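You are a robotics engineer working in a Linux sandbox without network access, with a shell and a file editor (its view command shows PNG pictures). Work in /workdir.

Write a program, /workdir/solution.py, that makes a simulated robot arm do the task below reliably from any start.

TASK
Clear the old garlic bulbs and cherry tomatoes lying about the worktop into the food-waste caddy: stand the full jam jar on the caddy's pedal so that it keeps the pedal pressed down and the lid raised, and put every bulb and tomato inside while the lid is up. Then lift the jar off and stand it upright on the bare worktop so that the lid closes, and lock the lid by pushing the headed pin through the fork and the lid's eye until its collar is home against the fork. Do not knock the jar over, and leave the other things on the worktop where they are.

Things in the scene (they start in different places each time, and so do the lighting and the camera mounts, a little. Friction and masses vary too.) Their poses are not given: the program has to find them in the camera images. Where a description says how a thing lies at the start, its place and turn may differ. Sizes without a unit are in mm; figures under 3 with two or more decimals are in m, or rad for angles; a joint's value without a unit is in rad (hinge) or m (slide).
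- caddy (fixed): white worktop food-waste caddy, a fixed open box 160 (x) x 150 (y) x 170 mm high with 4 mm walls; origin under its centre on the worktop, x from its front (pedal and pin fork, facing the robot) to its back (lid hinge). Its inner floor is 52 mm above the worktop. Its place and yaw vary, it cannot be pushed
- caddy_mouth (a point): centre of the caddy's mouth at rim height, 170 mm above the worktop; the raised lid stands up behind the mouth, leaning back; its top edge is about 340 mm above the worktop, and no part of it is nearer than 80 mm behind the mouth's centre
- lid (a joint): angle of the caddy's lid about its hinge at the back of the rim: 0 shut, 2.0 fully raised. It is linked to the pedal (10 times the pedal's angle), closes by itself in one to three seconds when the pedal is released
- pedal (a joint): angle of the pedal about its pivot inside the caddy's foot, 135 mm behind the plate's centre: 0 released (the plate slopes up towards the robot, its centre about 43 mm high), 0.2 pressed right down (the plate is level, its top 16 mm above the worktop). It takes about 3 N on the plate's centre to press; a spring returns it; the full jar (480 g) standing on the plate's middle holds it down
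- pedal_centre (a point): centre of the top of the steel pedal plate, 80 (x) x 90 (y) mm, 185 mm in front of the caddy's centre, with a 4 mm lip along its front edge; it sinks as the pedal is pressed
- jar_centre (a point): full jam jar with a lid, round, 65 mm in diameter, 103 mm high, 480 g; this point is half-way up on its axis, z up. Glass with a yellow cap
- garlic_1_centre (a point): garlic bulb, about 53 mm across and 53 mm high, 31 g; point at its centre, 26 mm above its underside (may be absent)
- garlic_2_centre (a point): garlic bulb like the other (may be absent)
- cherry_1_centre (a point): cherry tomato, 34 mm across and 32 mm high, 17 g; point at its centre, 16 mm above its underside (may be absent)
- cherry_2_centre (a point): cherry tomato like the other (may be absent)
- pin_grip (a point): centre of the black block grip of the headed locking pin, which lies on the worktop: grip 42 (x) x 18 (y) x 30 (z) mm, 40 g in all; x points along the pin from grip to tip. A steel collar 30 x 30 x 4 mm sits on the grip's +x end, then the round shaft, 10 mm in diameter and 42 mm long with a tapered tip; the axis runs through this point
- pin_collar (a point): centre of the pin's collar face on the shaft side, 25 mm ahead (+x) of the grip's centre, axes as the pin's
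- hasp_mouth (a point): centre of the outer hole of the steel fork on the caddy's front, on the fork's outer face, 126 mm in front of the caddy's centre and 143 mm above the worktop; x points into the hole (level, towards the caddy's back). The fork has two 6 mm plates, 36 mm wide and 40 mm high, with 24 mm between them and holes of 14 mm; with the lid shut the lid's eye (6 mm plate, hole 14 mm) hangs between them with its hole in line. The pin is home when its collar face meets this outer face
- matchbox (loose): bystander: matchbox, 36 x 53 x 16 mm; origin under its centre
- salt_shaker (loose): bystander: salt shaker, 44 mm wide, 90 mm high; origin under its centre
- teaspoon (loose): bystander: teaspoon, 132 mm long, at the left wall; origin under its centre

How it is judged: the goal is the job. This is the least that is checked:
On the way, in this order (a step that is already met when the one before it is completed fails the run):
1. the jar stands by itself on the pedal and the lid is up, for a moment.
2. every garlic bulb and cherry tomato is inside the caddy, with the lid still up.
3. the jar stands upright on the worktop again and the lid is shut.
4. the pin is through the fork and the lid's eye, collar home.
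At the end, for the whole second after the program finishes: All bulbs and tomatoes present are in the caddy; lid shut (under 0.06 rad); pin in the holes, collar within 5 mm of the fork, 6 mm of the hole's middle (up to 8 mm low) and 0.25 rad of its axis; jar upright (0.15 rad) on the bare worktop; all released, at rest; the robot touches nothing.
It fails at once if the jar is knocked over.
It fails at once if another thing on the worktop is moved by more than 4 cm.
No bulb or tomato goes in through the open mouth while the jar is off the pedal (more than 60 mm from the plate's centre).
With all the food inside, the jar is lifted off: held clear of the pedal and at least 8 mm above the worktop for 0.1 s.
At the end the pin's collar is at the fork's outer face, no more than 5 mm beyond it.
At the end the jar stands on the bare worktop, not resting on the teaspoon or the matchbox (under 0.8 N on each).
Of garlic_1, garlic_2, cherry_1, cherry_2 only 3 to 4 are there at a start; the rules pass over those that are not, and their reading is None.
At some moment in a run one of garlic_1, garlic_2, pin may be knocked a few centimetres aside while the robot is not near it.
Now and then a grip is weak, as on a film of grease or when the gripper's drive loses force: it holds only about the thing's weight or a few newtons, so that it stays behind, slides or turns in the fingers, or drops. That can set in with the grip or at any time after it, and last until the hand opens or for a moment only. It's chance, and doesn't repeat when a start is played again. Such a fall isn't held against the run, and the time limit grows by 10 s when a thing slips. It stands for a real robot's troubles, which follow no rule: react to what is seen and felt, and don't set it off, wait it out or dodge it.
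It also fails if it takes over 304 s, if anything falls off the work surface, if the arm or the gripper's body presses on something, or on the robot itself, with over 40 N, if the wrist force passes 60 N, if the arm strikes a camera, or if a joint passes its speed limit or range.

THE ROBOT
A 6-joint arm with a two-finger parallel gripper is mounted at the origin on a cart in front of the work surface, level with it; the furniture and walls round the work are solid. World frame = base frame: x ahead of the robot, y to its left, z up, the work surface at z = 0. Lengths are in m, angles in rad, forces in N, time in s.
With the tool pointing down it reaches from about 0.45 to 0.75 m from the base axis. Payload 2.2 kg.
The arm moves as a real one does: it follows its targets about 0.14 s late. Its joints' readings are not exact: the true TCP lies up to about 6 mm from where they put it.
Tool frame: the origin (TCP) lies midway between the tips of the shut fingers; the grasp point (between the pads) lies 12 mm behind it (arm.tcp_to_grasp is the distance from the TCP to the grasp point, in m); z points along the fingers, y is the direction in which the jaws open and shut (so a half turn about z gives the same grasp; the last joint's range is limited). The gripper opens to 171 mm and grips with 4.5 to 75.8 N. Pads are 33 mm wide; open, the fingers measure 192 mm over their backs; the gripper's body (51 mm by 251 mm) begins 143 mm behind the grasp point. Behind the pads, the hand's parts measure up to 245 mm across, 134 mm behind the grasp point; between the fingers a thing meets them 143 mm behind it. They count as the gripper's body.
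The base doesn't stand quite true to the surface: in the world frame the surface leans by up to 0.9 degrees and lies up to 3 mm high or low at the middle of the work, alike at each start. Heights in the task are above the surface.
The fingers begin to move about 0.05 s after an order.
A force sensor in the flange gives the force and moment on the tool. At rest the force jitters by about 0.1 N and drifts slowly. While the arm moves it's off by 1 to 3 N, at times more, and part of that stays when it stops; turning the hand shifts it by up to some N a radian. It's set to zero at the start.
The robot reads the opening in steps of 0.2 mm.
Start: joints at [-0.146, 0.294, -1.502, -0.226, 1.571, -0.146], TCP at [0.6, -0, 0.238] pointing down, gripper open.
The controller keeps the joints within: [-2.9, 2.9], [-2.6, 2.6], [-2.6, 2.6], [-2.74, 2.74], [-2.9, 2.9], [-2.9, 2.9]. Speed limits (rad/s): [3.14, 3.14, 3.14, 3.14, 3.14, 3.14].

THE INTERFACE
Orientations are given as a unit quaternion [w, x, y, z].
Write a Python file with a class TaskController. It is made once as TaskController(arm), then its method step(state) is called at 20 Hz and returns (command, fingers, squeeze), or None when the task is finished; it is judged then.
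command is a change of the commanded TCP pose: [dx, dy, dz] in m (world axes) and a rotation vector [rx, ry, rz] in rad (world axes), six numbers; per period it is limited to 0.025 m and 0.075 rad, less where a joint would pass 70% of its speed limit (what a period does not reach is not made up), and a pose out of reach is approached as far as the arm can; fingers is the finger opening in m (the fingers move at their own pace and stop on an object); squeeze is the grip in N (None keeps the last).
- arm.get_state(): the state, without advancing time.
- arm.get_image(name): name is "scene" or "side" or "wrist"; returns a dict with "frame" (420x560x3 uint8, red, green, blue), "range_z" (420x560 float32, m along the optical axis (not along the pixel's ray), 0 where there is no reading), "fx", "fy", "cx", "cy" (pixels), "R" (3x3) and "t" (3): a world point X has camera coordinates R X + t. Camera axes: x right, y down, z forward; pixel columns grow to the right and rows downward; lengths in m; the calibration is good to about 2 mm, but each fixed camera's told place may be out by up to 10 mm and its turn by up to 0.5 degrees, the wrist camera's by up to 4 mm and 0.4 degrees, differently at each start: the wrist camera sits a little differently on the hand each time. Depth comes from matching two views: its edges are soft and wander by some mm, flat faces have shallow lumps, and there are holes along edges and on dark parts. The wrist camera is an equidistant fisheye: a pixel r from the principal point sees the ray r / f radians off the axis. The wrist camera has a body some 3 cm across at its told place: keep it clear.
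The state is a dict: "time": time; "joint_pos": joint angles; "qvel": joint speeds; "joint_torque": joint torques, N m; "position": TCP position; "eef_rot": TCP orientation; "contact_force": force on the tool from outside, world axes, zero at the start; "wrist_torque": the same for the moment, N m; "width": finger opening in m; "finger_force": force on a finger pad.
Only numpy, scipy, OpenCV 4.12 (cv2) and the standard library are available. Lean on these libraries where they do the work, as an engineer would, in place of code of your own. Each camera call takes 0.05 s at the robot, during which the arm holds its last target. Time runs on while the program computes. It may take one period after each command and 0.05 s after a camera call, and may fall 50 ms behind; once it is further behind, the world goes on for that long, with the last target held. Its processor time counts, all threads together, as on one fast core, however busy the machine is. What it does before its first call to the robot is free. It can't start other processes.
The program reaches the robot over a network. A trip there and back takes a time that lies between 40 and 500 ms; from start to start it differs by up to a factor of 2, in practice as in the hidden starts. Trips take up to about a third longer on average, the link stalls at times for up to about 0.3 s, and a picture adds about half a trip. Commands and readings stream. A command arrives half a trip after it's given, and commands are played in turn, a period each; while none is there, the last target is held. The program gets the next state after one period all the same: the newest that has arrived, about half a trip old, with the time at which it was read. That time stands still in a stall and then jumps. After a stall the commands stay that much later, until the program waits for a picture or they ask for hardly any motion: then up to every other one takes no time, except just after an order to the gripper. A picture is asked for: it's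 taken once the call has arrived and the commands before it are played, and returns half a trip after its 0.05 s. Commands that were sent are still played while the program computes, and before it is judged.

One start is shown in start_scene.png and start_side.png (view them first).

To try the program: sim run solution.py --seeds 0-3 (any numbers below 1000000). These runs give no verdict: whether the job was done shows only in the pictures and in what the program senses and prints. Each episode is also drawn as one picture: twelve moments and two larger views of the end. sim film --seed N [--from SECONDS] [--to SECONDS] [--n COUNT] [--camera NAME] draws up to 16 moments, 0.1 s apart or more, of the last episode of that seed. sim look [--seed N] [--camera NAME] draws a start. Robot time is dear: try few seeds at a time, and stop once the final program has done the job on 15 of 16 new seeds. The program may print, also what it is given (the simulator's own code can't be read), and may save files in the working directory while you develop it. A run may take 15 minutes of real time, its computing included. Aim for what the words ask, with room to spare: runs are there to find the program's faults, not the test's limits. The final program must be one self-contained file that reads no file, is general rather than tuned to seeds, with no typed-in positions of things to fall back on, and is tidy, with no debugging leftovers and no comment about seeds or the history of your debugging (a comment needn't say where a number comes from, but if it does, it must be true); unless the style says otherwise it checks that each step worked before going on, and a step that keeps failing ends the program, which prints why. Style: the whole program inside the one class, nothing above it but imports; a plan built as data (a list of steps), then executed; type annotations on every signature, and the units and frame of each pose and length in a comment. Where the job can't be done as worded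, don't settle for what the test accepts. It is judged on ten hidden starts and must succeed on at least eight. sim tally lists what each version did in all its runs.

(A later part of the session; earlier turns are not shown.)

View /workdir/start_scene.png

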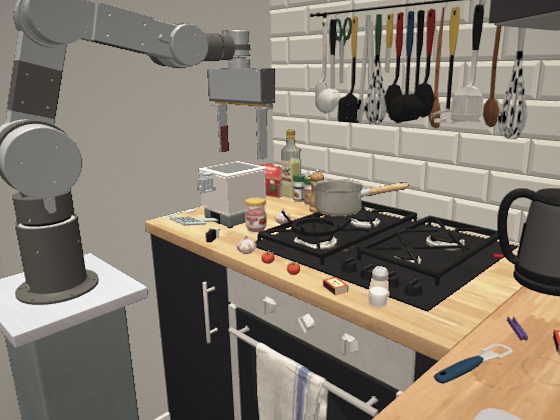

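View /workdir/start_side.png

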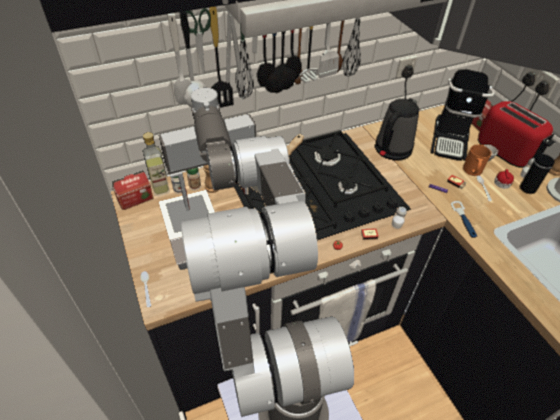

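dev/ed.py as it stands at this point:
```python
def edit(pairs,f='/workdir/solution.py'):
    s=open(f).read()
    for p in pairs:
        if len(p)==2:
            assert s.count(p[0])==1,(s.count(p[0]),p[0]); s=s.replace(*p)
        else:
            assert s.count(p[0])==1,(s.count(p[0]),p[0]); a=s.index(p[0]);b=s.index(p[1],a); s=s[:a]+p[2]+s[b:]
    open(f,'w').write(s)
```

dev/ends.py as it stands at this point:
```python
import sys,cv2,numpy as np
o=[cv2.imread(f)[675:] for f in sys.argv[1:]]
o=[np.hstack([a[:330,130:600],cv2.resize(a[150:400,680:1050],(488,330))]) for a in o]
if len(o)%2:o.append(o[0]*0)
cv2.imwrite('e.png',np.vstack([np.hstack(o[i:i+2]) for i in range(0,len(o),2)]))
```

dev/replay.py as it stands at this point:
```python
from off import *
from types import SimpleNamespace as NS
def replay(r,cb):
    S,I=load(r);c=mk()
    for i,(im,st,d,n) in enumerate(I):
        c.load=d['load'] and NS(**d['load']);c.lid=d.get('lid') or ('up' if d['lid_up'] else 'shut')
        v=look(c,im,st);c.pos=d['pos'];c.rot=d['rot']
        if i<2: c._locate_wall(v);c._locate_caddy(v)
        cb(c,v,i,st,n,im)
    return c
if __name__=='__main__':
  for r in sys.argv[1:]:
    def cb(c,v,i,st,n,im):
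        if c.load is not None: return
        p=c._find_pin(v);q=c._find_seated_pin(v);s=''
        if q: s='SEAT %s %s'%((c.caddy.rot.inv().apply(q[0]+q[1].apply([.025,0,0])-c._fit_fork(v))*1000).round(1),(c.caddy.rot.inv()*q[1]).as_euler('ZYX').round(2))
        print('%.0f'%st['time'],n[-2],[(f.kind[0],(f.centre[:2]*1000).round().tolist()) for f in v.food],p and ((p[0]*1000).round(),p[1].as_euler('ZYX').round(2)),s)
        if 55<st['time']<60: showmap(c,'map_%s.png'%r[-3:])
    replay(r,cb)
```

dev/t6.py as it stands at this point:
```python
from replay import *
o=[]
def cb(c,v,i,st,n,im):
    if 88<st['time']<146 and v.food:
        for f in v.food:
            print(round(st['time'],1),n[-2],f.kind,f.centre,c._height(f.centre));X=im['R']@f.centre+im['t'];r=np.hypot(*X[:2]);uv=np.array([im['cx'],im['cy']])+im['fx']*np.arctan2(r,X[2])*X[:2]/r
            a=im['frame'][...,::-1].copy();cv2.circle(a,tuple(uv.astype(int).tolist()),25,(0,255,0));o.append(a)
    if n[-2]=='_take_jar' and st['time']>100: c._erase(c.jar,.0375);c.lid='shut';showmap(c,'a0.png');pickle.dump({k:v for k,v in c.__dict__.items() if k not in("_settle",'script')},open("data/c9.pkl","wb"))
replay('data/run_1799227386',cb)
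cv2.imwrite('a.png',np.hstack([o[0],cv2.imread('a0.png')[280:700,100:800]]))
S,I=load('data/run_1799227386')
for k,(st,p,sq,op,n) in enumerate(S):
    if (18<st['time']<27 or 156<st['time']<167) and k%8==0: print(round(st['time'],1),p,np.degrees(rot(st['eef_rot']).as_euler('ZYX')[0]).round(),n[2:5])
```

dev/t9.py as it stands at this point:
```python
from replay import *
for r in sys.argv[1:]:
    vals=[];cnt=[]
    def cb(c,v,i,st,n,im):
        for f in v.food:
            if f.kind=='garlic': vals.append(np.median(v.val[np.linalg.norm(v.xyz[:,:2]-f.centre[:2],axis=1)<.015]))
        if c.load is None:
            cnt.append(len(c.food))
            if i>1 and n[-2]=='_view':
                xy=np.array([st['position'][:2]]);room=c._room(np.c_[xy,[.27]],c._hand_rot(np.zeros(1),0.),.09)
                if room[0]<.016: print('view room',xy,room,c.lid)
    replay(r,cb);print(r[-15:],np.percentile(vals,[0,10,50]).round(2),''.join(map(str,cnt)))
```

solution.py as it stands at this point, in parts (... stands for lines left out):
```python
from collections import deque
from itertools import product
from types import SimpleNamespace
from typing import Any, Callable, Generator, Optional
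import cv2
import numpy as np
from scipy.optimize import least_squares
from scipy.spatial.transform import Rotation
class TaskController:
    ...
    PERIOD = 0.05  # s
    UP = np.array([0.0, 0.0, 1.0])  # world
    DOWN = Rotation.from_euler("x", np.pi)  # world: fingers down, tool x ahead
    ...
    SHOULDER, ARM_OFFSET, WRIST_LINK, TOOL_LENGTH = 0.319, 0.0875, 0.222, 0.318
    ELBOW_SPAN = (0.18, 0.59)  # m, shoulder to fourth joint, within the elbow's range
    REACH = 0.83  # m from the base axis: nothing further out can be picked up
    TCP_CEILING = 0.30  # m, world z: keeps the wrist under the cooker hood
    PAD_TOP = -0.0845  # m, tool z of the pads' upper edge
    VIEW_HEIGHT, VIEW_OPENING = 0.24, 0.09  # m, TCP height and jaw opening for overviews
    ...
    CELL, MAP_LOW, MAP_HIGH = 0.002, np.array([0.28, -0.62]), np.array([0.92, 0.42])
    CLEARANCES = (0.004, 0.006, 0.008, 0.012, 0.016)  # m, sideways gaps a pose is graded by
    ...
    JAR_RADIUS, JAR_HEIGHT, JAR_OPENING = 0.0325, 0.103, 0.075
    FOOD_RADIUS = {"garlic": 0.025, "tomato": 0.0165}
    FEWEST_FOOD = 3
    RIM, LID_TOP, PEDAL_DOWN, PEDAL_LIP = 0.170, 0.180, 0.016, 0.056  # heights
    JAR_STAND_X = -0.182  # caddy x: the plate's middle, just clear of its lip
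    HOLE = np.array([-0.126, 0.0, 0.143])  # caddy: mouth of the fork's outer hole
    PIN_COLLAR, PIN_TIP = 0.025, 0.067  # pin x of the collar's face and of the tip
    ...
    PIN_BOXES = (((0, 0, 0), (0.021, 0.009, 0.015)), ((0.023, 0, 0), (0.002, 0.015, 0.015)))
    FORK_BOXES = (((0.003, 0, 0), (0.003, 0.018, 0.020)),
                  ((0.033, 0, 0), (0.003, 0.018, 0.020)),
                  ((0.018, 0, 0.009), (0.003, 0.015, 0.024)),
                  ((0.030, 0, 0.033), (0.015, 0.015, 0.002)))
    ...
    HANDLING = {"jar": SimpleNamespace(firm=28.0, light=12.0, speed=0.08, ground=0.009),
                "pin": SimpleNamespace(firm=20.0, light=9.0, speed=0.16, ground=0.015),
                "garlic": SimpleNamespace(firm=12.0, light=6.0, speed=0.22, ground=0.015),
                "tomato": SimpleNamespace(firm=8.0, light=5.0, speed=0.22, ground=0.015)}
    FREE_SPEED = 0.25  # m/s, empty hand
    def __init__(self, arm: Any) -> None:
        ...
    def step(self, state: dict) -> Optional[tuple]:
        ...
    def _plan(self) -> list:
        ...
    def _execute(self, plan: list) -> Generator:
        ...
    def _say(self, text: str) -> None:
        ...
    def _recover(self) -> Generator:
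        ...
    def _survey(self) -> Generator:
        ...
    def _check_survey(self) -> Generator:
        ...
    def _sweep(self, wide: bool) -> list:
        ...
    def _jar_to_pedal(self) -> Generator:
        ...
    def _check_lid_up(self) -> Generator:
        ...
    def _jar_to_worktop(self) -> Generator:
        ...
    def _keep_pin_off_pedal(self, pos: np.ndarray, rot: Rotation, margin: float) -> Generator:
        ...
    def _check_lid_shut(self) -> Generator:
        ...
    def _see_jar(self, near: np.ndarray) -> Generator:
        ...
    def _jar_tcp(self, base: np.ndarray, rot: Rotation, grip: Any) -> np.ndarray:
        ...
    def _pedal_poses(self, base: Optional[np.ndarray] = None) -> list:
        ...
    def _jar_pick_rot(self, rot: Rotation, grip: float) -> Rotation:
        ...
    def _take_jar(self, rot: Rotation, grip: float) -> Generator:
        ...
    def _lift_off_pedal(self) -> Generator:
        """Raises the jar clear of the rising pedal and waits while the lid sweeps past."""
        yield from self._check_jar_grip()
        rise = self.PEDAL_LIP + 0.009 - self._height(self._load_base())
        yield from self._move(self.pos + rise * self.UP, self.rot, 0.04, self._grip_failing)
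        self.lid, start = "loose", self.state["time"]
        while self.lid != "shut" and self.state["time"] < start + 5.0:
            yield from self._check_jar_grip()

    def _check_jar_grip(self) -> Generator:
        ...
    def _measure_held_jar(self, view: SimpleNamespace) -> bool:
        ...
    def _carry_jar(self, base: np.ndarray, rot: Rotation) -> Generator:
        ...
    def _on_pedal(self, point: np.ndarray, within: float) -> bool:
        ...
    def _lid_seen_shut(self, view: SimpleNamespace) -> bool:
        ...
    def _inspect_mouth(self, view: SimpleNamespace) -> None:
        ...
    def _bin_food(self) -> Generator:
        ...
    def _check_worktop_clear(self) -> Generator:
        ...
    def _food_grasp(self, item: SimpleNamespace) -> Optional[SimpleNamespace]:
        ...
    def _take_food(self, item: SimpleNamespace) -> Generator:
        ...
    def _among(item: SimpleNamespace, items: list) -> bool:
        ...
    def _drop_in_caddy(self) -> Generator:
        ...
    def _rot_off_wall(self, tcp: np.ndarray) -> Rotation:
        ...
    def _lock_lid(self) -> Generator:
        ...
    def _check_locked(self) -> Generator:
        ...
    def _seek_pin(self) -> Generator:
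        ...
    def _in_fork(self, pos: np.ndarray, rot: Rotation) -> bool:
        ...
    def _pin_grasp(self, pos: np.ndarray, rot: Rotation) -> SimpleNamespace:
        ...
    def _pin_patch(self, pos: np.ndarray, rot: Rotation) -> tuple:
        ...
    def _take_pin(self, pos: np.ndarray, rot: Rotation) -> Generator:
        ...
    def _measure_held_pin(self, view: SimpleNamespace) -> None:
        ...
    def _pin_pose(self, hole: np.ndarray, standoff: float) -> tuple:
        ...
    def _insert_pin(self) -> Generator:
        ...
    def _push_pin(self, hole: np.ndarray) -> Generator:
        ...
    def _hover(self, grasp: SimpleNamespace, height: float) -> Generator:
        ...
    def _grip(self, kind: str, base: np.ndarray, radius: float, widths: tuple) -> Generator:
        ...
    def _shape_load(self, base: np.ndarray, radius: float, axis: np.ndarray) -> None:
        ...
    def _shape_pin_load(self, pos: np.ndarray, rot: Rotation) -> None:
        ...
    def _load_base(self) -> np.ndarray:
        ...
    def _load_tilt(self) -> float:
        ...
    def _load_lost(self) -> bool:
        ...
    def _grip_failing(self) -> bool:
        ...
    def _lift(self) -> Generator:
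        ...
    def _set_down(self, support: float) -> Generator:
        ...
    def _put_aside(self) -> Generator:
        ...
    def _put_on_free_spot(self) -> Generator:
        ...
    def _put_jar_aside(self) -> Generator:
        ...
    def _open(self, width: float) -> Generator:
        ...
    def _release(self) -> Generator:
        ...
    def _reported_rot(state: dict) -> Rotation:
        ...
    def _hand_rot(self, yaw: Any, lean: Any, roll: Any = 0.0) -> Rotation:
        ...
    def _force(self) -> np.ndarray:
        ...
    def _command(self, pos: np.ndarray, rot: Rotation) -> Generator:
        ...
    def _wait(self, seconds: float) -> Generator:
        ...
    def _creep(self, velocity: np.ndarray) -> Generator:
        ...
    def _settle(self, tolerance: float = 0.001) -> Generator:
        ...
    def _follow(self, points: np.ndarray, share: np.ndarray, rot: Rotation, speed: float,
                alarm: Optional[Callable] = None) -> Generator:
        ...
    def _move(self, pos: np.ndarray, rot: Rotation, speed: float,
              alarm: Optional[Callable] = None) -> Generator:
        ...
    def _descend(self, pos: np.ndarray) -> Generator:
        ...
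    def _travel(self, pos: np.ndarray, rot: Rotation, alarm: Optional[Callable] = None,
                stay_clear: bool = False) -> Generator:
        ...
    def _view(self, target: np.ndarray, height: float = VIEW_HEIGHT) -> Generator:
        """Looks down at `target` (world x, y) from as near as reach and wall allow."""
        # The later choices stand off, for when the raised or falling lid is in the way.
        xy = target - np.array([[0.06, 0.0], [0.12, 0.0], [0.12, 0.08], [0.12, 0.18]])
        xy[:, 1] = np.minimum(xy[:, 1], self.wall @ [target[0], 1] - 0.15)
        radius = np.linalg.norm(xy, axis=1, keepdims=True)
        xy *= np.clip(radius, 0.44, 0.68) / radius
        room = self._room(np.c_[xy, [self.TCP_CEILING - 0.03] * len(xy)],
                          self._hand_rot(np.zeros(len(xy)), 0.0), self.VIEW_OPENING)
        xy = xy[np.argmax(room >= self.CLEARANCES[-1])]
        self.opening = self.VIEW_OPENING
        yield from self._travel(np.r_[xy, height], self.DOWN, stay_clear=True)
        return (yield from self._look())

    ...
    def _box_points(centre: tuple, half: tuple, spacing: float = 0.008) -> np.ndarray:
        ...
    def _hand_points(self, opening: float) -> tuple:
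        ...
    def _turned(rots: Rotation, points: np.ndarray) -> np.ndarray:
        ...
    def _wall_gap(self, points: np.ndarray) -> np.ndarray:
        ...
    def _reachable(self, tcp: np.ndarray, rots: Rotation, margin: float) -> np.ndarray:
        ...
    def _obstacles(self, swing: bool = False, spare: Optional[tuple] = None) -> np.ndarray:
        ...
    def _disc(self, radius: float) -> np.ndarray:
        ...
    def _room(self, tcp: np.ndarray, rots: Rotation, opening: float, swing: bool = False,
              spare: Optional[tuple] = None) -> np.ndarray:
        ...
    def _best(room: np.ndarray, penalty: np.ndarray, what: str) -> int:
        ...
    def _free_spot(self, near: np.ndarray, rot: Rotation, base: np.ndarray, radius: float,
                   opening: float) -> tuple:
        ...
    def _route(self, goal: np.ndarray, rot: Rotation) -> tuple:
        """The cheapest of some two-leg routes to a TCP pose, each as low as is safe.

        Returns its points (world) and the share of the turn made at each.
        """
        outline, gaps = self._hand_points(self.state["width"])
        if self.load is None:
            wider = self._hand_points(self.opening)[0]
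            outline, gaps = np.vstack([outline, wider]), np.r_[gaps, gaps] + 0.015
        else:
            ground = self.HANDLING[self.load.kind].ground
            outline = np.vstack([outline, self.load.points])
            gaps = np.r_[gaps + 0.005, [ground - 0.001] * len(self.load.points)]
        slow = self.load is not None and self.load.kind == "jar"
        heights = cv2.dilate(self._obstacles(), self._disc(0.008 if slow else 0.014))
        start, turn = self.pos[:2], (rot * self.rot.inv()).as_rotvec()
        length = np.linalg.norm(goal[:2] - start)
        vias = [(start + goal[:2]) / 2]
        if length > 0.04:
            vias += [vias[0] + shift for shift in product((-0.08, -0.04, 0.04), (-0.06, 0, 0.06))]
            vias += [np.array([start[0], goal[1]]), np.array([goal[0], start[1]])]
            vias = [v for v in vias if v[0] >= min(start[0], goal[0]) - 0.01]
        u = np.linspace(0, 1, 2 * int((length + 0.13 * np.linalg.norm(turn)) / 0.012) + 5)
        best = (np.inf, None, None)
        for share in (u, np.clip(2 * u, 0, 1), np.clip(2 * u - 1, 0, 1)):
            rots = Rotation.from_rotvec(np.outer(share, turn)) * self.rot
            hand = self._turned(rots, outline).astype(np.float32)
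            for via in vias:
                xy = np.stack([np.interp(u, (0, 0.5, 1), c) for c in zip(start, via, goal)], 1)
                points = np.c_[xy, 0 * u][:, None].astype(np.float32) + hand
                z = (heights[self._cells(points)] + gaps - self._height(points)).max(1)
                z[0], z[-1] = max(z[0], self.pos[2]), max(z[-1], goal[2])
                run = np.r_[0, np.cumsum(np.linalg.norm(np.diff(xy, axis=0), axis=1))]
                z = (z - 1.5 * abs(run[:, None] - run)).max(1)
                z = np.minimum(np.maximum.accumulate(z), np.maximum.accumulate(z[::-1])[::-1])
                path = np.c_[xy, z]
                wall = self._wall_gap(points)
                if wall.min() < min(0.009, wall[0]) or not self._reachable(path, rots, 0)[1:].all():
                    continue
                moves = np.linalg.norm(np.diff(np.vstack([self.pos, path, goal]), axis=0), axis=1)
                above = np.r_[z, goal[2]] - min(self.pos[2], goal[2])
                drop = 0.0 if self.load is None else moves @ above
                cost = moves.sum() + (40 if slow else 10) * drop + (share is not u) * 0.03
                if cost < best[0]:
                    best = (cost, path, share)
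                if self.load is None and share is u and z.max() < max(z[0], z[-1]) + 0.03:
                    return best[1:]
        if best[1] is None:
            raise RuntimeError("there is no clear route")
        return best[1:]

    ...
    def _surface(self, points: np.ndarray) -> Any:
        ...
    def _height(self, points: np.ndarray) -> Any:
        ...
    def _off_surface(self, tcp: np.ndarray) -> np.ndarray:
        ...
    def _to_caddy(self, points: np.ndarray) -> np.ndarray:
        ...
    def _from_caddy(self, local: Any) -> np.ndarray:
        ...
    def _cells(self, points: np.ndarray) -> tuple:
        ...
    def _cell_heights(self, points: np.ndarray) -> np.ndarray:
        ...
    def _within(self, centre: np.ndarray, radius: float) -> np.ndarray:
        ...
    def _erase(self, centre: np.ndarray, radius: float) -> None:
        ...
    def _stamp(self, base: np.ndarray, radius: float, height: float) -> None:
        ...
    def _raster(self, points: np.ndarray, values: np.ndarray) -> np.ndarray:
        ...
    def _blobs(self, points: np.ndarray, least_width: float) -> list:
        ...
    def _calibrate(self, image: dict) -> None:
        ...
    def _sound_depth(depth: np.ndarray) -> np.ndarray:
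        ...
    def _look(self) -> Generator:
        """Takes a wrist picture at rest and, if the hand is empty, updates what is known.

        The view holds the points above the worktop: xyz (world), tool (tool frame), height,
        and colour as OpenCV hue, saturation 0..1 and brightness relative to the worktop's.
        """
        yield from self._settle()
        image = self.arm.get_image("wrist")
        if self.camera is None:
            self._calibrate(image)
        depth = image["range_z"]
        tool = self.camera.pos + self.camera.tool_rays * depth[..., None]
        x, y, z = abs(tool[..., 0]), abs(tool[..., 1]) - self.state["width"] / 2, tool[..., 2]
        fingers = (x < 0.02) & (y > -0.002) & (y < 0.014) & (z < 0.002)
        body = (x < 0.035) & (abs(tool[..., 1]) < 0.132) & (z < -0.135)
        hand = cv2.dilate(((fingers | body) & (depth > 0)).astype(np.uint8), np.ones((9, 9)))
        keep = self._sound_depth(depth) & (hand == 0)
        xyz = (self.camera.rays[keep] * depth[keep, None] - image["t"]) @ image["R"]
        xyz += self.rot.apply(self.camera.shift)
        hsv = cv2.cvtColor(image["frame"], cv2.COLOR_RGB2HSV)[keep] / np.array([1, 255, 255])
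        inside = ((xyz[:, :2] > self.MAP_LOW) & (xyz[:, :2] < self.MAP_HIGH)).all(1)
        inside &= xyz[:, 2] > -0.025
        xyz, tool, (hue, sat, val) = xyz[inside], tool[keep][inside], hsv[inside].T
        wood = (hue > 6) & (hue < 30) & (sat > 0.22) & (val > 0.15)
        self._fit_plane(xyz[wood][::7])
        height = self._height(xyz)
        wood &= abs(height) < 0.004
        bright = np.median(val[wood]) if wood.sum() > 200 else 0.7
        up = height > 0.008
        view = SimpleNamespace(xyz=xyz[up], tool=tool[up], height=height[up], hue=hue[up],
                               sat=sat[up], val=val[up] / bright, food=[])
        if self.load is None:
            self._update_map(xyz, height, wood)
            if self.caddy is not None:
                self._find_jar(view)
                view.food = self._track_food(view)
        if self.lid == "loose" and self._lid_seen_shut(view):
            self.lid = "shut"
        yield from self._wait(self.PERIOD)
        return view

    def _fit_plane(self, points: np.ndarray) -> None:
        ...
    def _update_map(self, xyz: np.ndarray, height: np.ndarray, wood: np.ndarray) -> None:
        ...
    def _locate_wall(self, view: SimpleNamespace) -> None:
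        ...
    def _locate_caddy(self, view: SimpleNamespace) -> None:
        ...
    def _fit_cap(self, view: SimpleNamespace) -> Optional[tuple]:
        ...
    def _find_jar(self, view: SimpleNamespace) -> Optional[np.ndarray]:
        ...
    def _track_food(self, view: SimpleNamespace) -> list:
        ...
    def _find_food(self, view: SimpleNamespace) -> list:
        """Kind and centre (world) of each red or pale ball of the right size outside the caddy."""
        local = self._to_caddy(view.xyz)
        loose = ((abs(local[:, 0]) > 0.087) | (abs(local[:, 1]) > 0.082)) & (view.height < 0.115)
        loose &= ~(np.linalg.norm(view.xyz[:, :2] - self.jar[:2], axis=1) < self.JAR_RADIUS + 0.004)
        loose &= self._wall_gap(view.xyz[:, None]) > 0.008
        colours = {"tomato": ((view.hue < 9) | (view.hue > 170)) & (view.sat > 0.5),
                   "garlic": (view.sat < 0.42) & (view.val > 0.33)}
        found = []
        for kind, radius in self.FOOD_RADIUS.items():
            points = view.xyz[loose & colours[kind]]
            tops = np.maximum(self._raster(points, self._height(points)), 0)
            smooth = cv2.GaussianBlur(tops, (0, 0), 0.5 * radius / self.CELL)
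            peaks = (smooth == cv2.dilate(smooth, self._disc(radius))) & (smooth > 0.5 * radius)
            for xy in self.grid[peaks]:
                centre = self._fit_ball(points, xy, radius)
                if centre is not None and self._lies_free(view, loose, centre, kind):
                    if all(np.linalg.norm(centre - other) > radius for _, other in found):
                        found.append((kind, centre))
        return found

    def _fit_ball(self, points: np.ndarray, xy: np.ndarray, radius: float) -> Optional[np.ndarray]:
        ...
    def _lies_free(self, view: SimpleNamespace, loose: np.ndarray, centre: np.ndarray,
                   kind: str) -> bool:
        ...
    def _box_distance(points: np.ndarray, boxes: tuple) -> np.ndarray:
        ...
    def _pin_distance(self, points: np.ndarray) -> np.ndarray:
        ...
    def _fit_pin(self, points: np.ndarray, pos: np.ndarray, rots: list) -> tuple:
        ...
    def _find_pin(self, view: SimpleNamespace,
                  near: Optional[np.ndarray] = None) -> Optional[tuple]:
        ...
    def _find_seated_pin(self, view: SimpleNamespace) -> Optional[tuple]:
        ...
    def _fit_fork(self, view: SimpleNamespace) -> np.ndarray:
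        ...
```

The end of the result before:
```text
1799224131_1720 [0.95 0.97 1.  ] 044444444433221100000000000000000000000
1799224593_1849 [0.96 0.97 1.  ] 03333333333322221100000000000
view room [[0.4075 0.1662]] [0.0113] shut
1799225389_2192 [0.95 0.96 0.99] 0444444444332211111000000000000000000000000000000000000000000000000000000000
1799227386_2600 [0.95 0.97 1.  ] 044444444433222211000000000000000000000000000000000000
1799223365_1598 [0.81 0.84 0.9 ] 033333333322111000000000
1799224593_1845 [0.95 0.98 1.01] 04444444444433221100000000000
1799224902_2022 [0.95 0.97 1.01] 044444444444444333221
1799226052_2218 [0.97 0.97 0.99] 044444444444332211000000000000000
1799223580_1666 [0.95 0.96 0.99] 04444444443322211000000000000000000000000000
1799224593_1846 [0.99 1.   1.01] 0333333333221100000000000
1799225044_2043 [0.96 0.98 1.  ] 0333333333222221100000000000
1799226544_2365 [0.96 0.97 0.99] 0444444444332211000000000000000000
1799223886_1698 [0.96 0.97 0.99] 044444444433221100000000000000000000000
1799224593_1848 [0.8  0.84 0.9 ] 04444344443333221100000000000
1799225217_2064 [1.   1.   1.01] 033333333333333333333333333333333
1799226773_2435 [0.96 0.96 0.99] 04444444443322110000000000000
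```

```bash
cd /workdir/dev; python3 - <<'E'
from ed import edit
edit([('''        xy[:, 1] = np.minimum(xy[:, 1], self.wall @ [target[0], 1] - 0.15)
        radius = np.linalg.norm(xy, axis=1, keepdims=True)
        xy *= np.clip(radius, 0.44, 0.68) / radius
''','''        xy[:, 1] = np.minimum(xy[:, 1], self.wall @ [target[0], 1] - 0.152)
        nearest, furthest = np.sqrt(np.array([[0.44], [0.68]]) ** 2 - xy[:, 1] ** 2)
        xy[:, 0] = np.clip(xy[:, 0], nearest, furthest)
''')])
edit([('''        xy[:, 1] = np.minimum(xy[:, 1], self.wall @ [target[0], 1] - 0.152)
''','''        xy[:, 1] = np.clip(xy[:, 1], -0.4, self.wall @ [target[0], 1] - 0.152)
'''),('''        xy[:, 0] = np.clip(xy[:, 0], nearest, furthest)
''','''        xy[:, 0] = np.clip(xy[:, 0], nearest, furthest)
''')])
E
cd ..; awk 'length>100{print FNR": "$0}' solution.py; sim run solution.py --seeds 300-303; python3 dev/ends.py $(ls -t pics/film_*_30[0-3].png | sort)
```

View /workdir/e.png

```text
seed 300: ran (138.81 s, 2.77 s of it while the program computed)
  peaks (forces smoothed over 0.04 s; joint_speed as a share of its limit): {'wrist_N': 10.5, 'joint_speed': 0.27}
  printed:
    [  11.1 s] found ['garlic', 'garlic', 'tomato', 'tomato']
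    [  11.1 s] done: survey the worktop
    [  31.9 s] done: stand the jar on the pedal
    [  92.3 s] done: bin the food
    [ 114.4 s] done: stand the jar on the worktop
    [ 136.8 s] the collar's centre is -1.4 mm from the fork
    [ 136.8 s] done: pin the lid
seed 301: ran (159.7 s, 8.53 s of it while the program computed)
  peaks (forces smoothed over 0.04 s; joint_speed as a share of its limit): {'wrist_N': 10.9, 'joint_speed': 0.29}
  printed:
    [  11.2 s] found ['garlic', 'garlic', 'tomato', 'tomato']
    [  11.3 s] done: survey the worktop
    [  30.6 s] done: stand the jar on the pedal
    [  91.2 s] done: bin the food
    [ 111.0 s] done: stand the jar on the worktop
    [ 117.2 s] pin the lid, try 1: the pin is not where it was seen
    [ 124.5 s] pin the lid, try 2: the pin is not where it was seen
    [ 131.4 s] pin the lid, try 3: the pin is not where it was seen
    [ 138.3 s] pin the lid, try 4: the pin is not where it was seen
    [ 145.0 s] pin the lid, try 5: the pin is not where it was seen
    [ 151.5 s] pin the lid, try 6: the pin is not where it was seen
    [ 158.3 s] pin the lid, try 7: the pin is not where it was seen
    [ 158.3 s] STOPPED: could not pin the lid: the pin is not where it was seen
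seed 302: ran (144.6 s, 3.04 s of it while the program computed)
  peaks (forces smoothed over 0.04 s; joint_speed as a share of its limit): {'wrist_N': 11.86, 'joint_speed': 0.29}
  printed:
    [  12.1 s] found ['garlic', 'garlic', 'tomato', 'tomato']
    [  12.2 s] done: survey the worktop
    [  32.8 s] done: stand the jar on the pedal
    [  96.9 s] done: bin the food
    [ 118.7 s] done: stand the jar on the worktop
    [ 142.6 s] the collar's centre is 2.5 mm from the fork
    [ 142.6 s] done: pin the lid
seed 303: ran (148.62 s, 3.02 s of it while the program computed)
  peaks (forces smoothed over 0.04 s; joint_speed as a share of its limit): {'wrist_N': 11.12, 'joint_speed': 0.27}
  printed:
    [  11.2 s] found ['garlic', 'garlic', 'tomato', 'tomato']
    [  11.3 s] done: survey the worktop
    [  30.8 s] done: stand the jar on the pedal
    [  51.7 s] bin the food, try 1: the grip on the tomato is weak
    [ 100.0 s] done: bin the food
    [ 123.5 s] done: stand the jar on the worktop
    [ 146.6 s] the collar's centre is 2.0 mm from the fork
    [ 146.6 s] done: pin the lid
seed 300 drawn, picture: /workdir/pics/film_26_300.png
seed 301 drawn, picture: /workdir/pics/film_26_301.png
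seed 302 drawn, picture: /workdir/pics/film_26_302.png
seed 303 drawn, picture: /workdir/pics/film_26_303.png
4 run
```

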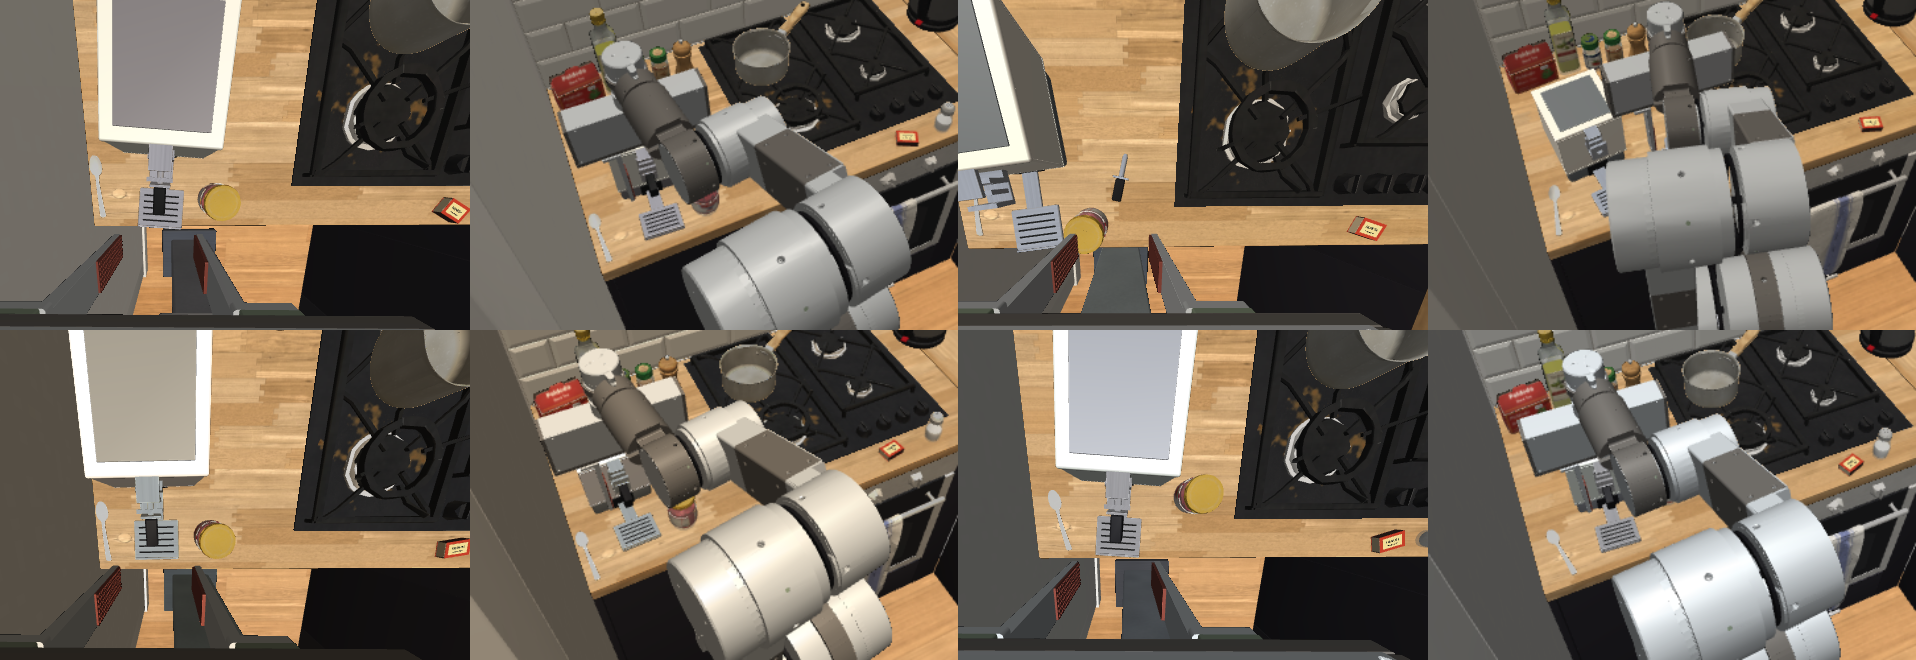

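```bash
cd /workdir; cp solution.py dev/v1.py; cat > dev/f301.py <<'E'

_L=TaskController
class TaskController(_L):
    def _plan(s):
        p=super()._plan(); return [p[0],p[4][:3]+(1,)]
E
cat solution.py dev/wrap.py dev/f301.py > dev/dbg2.py; sim run dev/dbg2.py --seeds 301; R=$(ls -t data/run_*.pkl | head -1); cat > dev/t6.py <<'E'
from replay import *
o=[]
def cb(c,v,i,st,n,im):
    if i<1: return
    print(round(st['time'],1),n[-2],c._find_pin(v) is not None)
    dark=(v.val<.5)&(v.height>.013)&(np.linalg.norm(v.xyz[:,:2]-c.pin[:2],axis=1)<.05)
    print('   ',dark.sum(),[(len(b),round(a,5),np.round(cv2.minAreaRect(b[:,:2].astype('f'))[1],3)) for b,a in c._blobs(v.xyz[dark],.012)])
    if i>5:
        f=lambda a:cv2.resize(a[90:300,180:380],None,fx=2.2,fy=2.2,interpolation=0)
        o.append(np.vstack([f(im['frame'][...,::-1]),f(cv2.applyColorMap(np.clip(im['range_z']*600,0,255).astype(np.uint8),cv2.COLORMAP_TURBO))]))
replay(sys.argv[1],cb);cv2.imwrite('a.png',np.hstack(o[:4]))
E
python3 dev/t6.py $R
```

View /workdir/a.png

```text
seed 301: ran (19.11 s, 1.29 s of it while the program computed)
  peaks (forces smoothed over 0.04 s; joint_speed as a share of its limit): {'wrist_N': 3.0, 'joint_speed': 0.26}
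  printed:
    data/run_1799228195_2862.pkl
    caddy [0.635 0.156 0.   ] 0.133 wall [0.008 0.307] shift [ 0.0015  0.0017 -0.0022] cam [ 0.084  0.018 -0.24 ] jar [ 0.609 -0.008 -0.002] [array([ 0.455, -0.273,  0.013]), array([ 0.699, -0.071,  0.016]), array([ 0.436, -0.371,  0.006]), array([ 0.435, -0.174,  0.008])]
    [  11.2 s] found ['garlic', 'garlic', 'tomato', 'tomato']
    [  11.3 s] done: survey the worktop
    [  17.7 s] pin the lid, try 1: the pin is not where it was seen
    [  17.7 s] STOPPED: could not pin the lid: the pin is not where it was seen
seed 301 drawn, picture: /workdir/pics/film_27_301.png
1 run
2.9 _view True
    317 [(295, np.float64(0.00079), array([0.02 , 0.041]))]
4.9 _view True
    270 [(257, np.float64(0.00068), array([0.017, 0.041]))]
7.2 _view True
    358 [(322, np.float64(0.00071), array([0.018, 0.042]))]
9.2 _view False
    0 []
10.9 _view True
    390 [(358, np.float64(0.00078), array([0.02 , 0.041]))]
13.3 _view True
    330 [(318, np.float64(0.00072), array([0.018, 0.042]))]
15.9 _take_pin False
    21 []
17.3 _view False
    28 []
```

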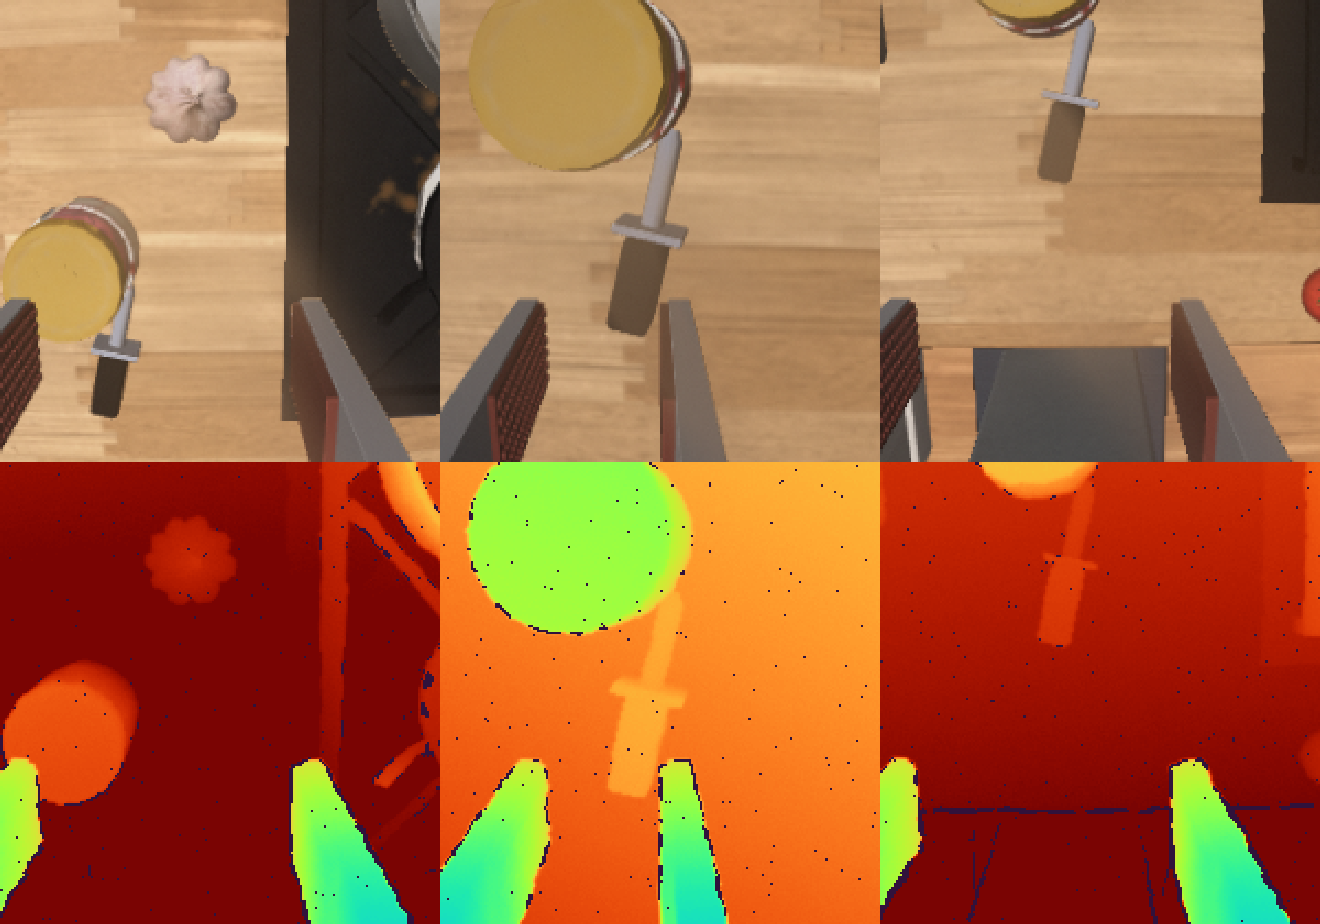

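```bash
cd /workdir; cat > dev/t9.py <<'E'
from replay import *
for r in sys.argv[1:]:
    cap=[];tom=[];gar=[];known={}
    def cb(c,v,i,st,n,im):
        if i<3: return
        if c.load is not None and c.load.kind=='jar': j=c._load_base()
        else: j=c.jar
        m=(np.linalg.norm(v.xyz[:,:2]-j[:2],axis=1)<.024)&(abs(v.xyz[:,2]-j[2]-.103)<.004)
        if m.sum()>200: cap.append([np.percentile(v.sat[m],10),np.percentile(v.hue[m],10),np.percentile(v.hue[m],90)])
        for f in c.food:
            m=(np.linalg.norm(v.xyz-f.centre,axis=1)<f.radius+.003)&(v.xyz[:,2]>f.centre[2])
            if m.sum()>150:
                if f.kind=='tomato': tom.append([np.percentile(v.sat[m],30),np.percentile((v.hue[m]+90)%180-90,70),c._among(f,v.food)])
                else: gar.append([np.percentile(v.sat[m],80),c._among(f,v.food)])
    replay(r,cb);cap,tom,gar=map(np.array,(cap,tom,gar))
    print(r[-15:],'cap',cap.min(0).round(2),cap[:,2].max(),'tom',tom[:,0].min().round(2),tom[:,1].max(),tom[:,2].mean().round(2),'gar',gar[:,0].max().round(2),gar[:,1].mean().round(2))
E
R=($(ls data/run_*.pkl | sed 's/.pkl//')); for k in 0 1 2 3; do python3 dev/t9.py $(printf '%s\n' "${R[@]}" | awk "NR%4==$k") > /tmp/v$k.txt 2>&1 & done; wait; cat /tmp/v?.txt; sed -n '/def _fit_cap/,/def _find_jar/p;/def _find_pin/,/def _find_seated/p' solution.py
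```

```text
1799224131_1720 cap [ 0.51 20.   21.  ] 22.0 tom 0.71 7.0 0.92 gar 0.22 0.84
1799224593_1849 cap [ 0.51 20.   20.  ] 22.0 tom 0.66 8.0 0.86 gar 0.18 0.93
1799225389_2192 cap [ 0.53 19.   20.  ] 21.0 tom 0.7 8.0 0.88 gar 0.19 0.9
1799227386_2600 cap [ 0.51 19.   19.  ] 21.0 tom 0.67 8.0 0.8 gar 0.2 0.93
1799223365_1598 cap [ 0.53 20.   21.  ] 23.0 tom 0.67 8.0 0.89 gar 0.32 0.78
1799224593_1845 cap [ 0.49 20.   20.  ] 23.0 tom 0.69 8.0 0.93 gar 0.2 0.86
1799224902_2022 cap [ 0.49 20.   20.  ] 23.0 tom 0.68 8.0 0.86 gar 0.24 0.74
1799226052_2218 cap [ 0.49 20.   20.  ] 22.0 tom 0.64 8.0 0.73 gar 0.22 0.71
1799228195_2862 cap [ 0.51 19.   20.  ] 22.0 tom 0.65 8.0 1.0 gar 0.29 1.0
1799223580_1666 cap [ 0.51 19.   20.  ] 21.0 tom 0.68 7.0 1.0 gar 0.25 0.88
1799224593_1846 cap [ 0.51 20.   21.  ] 21.0 tom 0.64 8.0 0.86 gar 0.25 0.82
1799225044_2043 cap [ 0.51 20.   20.  ] 22.0 tom 0.66 7.399999999999977 0.83 gar 0.23 0.96
1799226544_2365 cap [ 0.49 20.   20.  ] 22.0 tom 0.64 8.0 0.88 gar 0.22 0.86
1799223886_1698 cap [ 0.48 20.   20.  ] 24.0 tom 0.66 7.0 0.83 gar 0.21 0.91
1799224593_1848 cap [ 0.49 19.   20.  ] 24.0 tom 0.69 7.0 0.88 gar 0.22 0.86
1799225217_2064 cap [ 0.51 20.   21.  ] 21.0 tom 0.63 8.0 0.95 gar 0.24 0.93
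1799226773_2435 cap [ 0.49 20.   20.  ] 22.0 tom 0.64 8.299999999999955 0.88 gar 0.21 0.86
    def _fit_cap(self, view: SimpleNamespace) -> Optional[tuple]:
        """Centre and upward normal (world) of the top of the jar's yellow cap."""
        yellow = (view.hue > 17) & (view.hue < 36) & (view.sat > 0.4) & (view.height > 0.075)
        for points, area in self._blobs(view.xyz[yellow], 0.03):
            top = points[points[:, 2] > np.percentile(points[:, 2], 30)]
            for band in (0.004, 0.002, 0.002):
                middle = top.mean(0)
                axes = np.linalg.svd(top - middle, full_matrices=False)[2]
                top = points[abs((points - middle) @ axes[2]) < band]
            flat = ((top - middle) @ axes[:2].T).astype(np.float32)
            centre, radius = cv2.minEnclosingCircle(flat * 1000)
            if area > 0.0015 and 26 < radius < 37 and abs(axes[2, 2]) > 0.7:
                return middle + np.array(centre) / 1000 @ axes[:2], axes[2] * np.sign(axes[2, 2])
        return None

    def _find_jar(self, view: SimpleNamespace) -> Optional[np.ndarray]:
    def _find_pin(self, view: SimpleNamespace,
                  near: Optional[np.ndarray] = None) -> Optional[tuple]:
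        """The pin's pose (world), a dark grip with a steel shaft, about `near` if given."""
        local = self._to_caddy(view.xyz)
        loose = ((abs(local[:, 0]) > 0.087) | (abs(local[:, 1]) > 0.082)) & (view.height < 0.085)
        loose &= np.linalg.norm(view.xyz[:, :2], axis=1) < self.REACH
        best, least = None, 0.55
        dark = loose & (view.val < 0.5) & (view.height > 0.013)
        for blob, area in self._blobs(view.xyz[dark], 0.012):
            centre, size, angle = cv2.minAreaRect(blob[:, :2].astype(np.float32))
            if not (0.0003 < area < 0.0022 and 0.025 < max(size) < 0.062):
                continue
            if near is not None and np.linalg.norm(centre - near[:2]) > 0.05:
                continue
            if near is None and not self.bare[self._within(np.array(centre), 0.07)].any():
                continue
            heading = np.radians(angle + 90 * (size[1] > size[0]))
            around = np.linalg.norm(view.xyz[:, :2] - centre, axis=1) < 0.08
            points, bright = view.xyz[around], view.val[around]
            top = np.percentile(blob[:, 2], 70)
            for roll, half in ((0, 0.015), (np.pi / 2, 0.009)):
                rots = [Rotation.from_euler("ZYX", [heading + flip, pitch, roll])
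                        for flip, pitch in product((0, np.pi), (0, -0.17, 0.17))]
                pos, rot, support = self._fit_pin(points, np.r_[centre, top - half], rots)
                local = rot.inv().apply(points - pos)
                on = abs(self._pin_distance(local)) < 0.002
                shaft, grip = bright[on & (local[:, 0] > 0.03)], bright[on & (local[:, 0] < 0.018)]
                if (support > least and min(len(shaft), len(grip)) > 20
                        and np.median(shaft) > max(0.25, 1.3 * np.median(grip))):
                    best, least = (pos, rot), support
        if best is not None:
            self.pin = best[0]
        return best

    def _find_seated_pin(self, view: SimpleNamespace) -> Optional[tuple]:
```

```bash
cd /workdir/dev; python3 - <<'E'
from ed import edit
edit([
('''        yellow = (view.hue > 17) & (view.hue < 36) & (view.sat > 0.4) & (view.height > 0.075)
''','''        yellow = (view.hue > 14) & (view.hue < 36) & (view.sat > 0.33) & (view.height > 0.075)
        yellow &= self._outside_caddy(view) & (np.linalg.norm(view.xyz[:, :2], axis=1) < self.REACH)
'''),
('((view.hue < 9) | (view.hue > 170)) & (view.sat > 0.5)','((view.hue < 13) | (view.hue > 168)) & (view.sat > 0.47)'),
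('(view.sat < 0.42) & (view.val > 0.33)','(view.sat < 0.45) & (view.val > 0.33)'),
('''        local = self._to_caddy(view.xyz)
        loose = ((abs(local[:, 0]) > 0.087) | (abs(local[:, 1]) > 0.082)) & (view.height < 0.115)
''','''        loose = self._outside_caddy(view) & (view.height < 0.115)
'''),
('''    def _fit_cap(''','''    def _outside_caddy(self, view: SimpleNamespace) -> np.ndarray:
        """Which of a view's points lie beyond the caddy's box, seen from above."""
        return (abs(self._to_caddy(view.xyz)[:, :2]) > [0.087, 0.082]).any(1)

    def _fit_cap('''),
('''        """The pin's pose (world), a dark grip''','''        if best is not None:
            self.pin''','''        """The lying pin's pose (world), looked for about `near` (world) if that is given.

        Glare can make the black grip look pale, so on the open worktop a close fit of the
        shape is enough; a looser fit must also show a dark grip on a bright shaft.
        """
        loose = self._outside_caddy(view) & (view.height > 0.013) & (view.height < 0.085)
        loose &= np.linalg.norm(view.xyz[:, :2], axis=1) < self.REACH
        if near is not None:
            loose &= np.linalg.norm(view.xyz[:, :2] - near[:2], axis=1) < 0.07
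        best, least = None, 0.55
        for blob, area in (self._blobs(view.xyz[loose & (view.val < 0.5)], 0.012)
                           + self._blobs(view.xyz[loose & (view.height < 0.036)], 0.012)):
            centre, size, angle = cv2.minAreaRect(blob[:, :2].astype(np.float32))
            bare = self.bare[self._within(np.array(centre), 0.07)].mean()
            if least > 0.9 or bare == 0 or not (0.0003 < area < 0.0022 and 0.025 < max(size) < 0.07):
                continue
            heading = np.radians(angle + 90 * (size[1] > size[0]))
            around = np.linalg.norm(view.xyz[:, :2] - centre, axis=1) < 0.08
            points, bright = view.xyz[around], view.val[around]
            top = np.percentile(blob[:, 2], 70)
            for roll, half in ((0, 0.015), (np.pi / 2, 0.009)):
                rots = [Rotation.from_euler("ZYX", [heading + flip, pitch, roll])
                        for flip, pitch in product((0, np.pi), (0, -0.17, 0.17))]
                pos, rot, support = self._fit_pin(points, np.r_[centre, top - half], rots)
                local = rot.inv().apply(points - pos)
                on = abs(self._pin_distance(local)) < 0.002
                shaft, grip = bright[on & (local[:, 0] > 0.03)], bright[on & (local[:, 0] < 0.018)]
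                if support <= least or min(len(shaft), len(grip)) < 20:
                    continue
                contrast = np.median(shaft) > max(0.25, 1.3 * np.median(grip))
                if contrast or (support > 0.8 and bare > 0.4):
                    best, least = (pos, rot), support
'''),
('''            if least > 0.9 or bare == 0 or not (0.0003 < area < 0.0022 and 0.025 < max(size) < 0.07):
''','''            grip_sized = 0.0003 < area < 0.0022 and 0.025 < max(size) < 0.07
            if least > 0.9 or bare == 0 or not grip_sized:
'''),
('''        if self.load is None:
            self._update_map(xyz, height, wood)
''','''        if self.load is None:
            self._update_map(xyz, height, wood)
'''),
])
E
cd ..; cat > dev/t9.py <<'E'
from replay import *
for r in sys.argv[1:]:
    pins=[];cnt=[];jars=[];miss=0;T=0;n_=0
    def cb(c,v,i,st,n,im):
        global miss,T,n_
        if i<1: return
        cap=c._fit_cap(v)
        if cap is not None:
            q=(cap[0][:2]*1000).round()
            if not any(np.linalg.norm(q-a)<8 for a in jars): jars.append(q)
        if n[-2] in('_check_jar_grip','_take_jar') and cap is None: print('CAP MISSED',st['time'])
        if c.load is None:
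            cnt.append(len(c.food))
            if n[-2] in('_view','_take_pin'):
                t=time.time();p=c._find_pin(v);T=max(T,time.time()-t);n_+=1
                if p:
                    q=np.r_[p[0][:2]*1000,30*p[1].apply([1,0,0])[:2]].round()
                    if not any(np.linalg.norm(q-a)<7 for a in pins): pins.append(q)
                elif n[-2]=='_take_pin': miss+=1
    replay(r,cb);print(r[-15:],''.join(map(str,cnt)),'pins',[p.tolist() for p in pins],'closemiss',miss,'t %.1f'%T,'jars',[p.tolist() for p in jars])
E
R=($(ls data/run_*.pkl | sed 's/.pkl//')); for k in 0 1 2 3; do OMP_NUM_THREADS=1 python3 dev/t9.py $(printf '%s\n' "${R[@]}" | awk "NR%4==$k") > /tmp/v$k.txt 2>&1 & done; wait; cat /tmp/v?.txt | sed 's/\.0//g'; awk 'length>100{print FNR": "$0}' solution.py
```

```text
1799224131_1720 44444444433221100000000000000000000000 pins [[467, -32, 27, 13]] closemiss 0 t 3.3 jars [[564, -50], [459, 97], [503, 198]]
1799224593_1849 3333333333322221100000000000 pins [[562, -67, 29, 6]] closemiss 0 t 2.4 jars [[664, -48], [441, 109], [480, 11]]
1799225389_2192 444444444332211111000000000000000000000000000000000000000000000000000000000 pins [[487, -51, 28, -11]] closemiss 4 t 2.5 jars [[642, -59], [479, 200], [496, 185], [491, 107], [503, 107]]
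1799227386_2600 44444444433222211000000000000000000000000000000000000 pins [[494, -17, 30, -1]] closemiss 0 t 2.6 jars [[614, -10], [483, 123], [486, 114], [486, 227], [487, 217]]
1799223365_1598 33333333322111000000000 pins [[475, -36, 30, 2]] closemiss 0 t 0.6 jars [[603, -33], [473, 153], [480, 45]]
1799224593_1845 4444444444433221100000000000 pins [[438, -22, 30, 3]] closemiss 0 t 2.9 jars [[576, -69], [444, 118], [581, -13]]
1799224902_2022 44444444444444333221 pins [[438, -22, 30, 3]] closemiss 0 t 0.7 jars [[576, -69], [444, 119]]
1799226052_2218 44444444444332322111111111111111 pins [[490, -12, 28, 11], [437, 39, 29, -7]] closemiss 0 t 3.6 jars [[563, -48], [551, -35], [462, 94], [466, 203]]
1799228195_2862 44444444 pins [[523, -19, 29, -6]] closemiss 0 t 2.5 jars [[610, -9]]
1799223580_1666 4444444443322211000000000000000000000000000 pins [[476, -75, 29, -6], [549, -104, 30, -5]] closemiss 1 t 2.7 jars [[545, -32], [481, 200], [474, 107]]
1799224593_1846 333333333221100000000000 pins [[449, -89, 29, 6], [493, -69, 30, 4]] closemiss 0 t 1.6 jars [[560, -25], [474, 137], [461, 34]]
1799225044_2043 333333333222221100000000000 pins [[563, -67, 29, 6], [568, -76, 24, 18]] closemiss 0 t 2.4 jars [[664, -48], [442, 108], [480, 11]]
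1799226544_2365 444444444332211000000000000000000 pins [[490, -12, 28, 11], [437, 38, 29, -6]] closemiss 0 t 3 jars [[561, -47], [462, 96], [466, 203]]
1799223886_1698 44444444433221100000000000000000000000 pins [[504, -61, 28, -12]] closemiss 0 t 0.9 jars [[617, -33], [491, 139], [499, 135], [492, 34], [503, 31]]
1799224593_1848 4444344443333221100000000000 pins [[473, -75, 29, 8]] closemiss 0 t 0.6 jars [[598, -70], [457, 149], [456, 46]]
CAP MISSED 22.5917
1799225217_2064 33333333333333333333333333333333 pins [[449, -89, 29, 6], [493, -69, 30, 4]] closemiss 0 t 1.7 jars [[560, -25]]
1799226773_2435 4444444443322110000000000000 pins [[491, -12, 28, 12], [436, 39, 29, -7], [450, -21, 30, 0]] closemiss 0 t 3.9 jars [[562, -47], [461, 95], [465, 203]]
```

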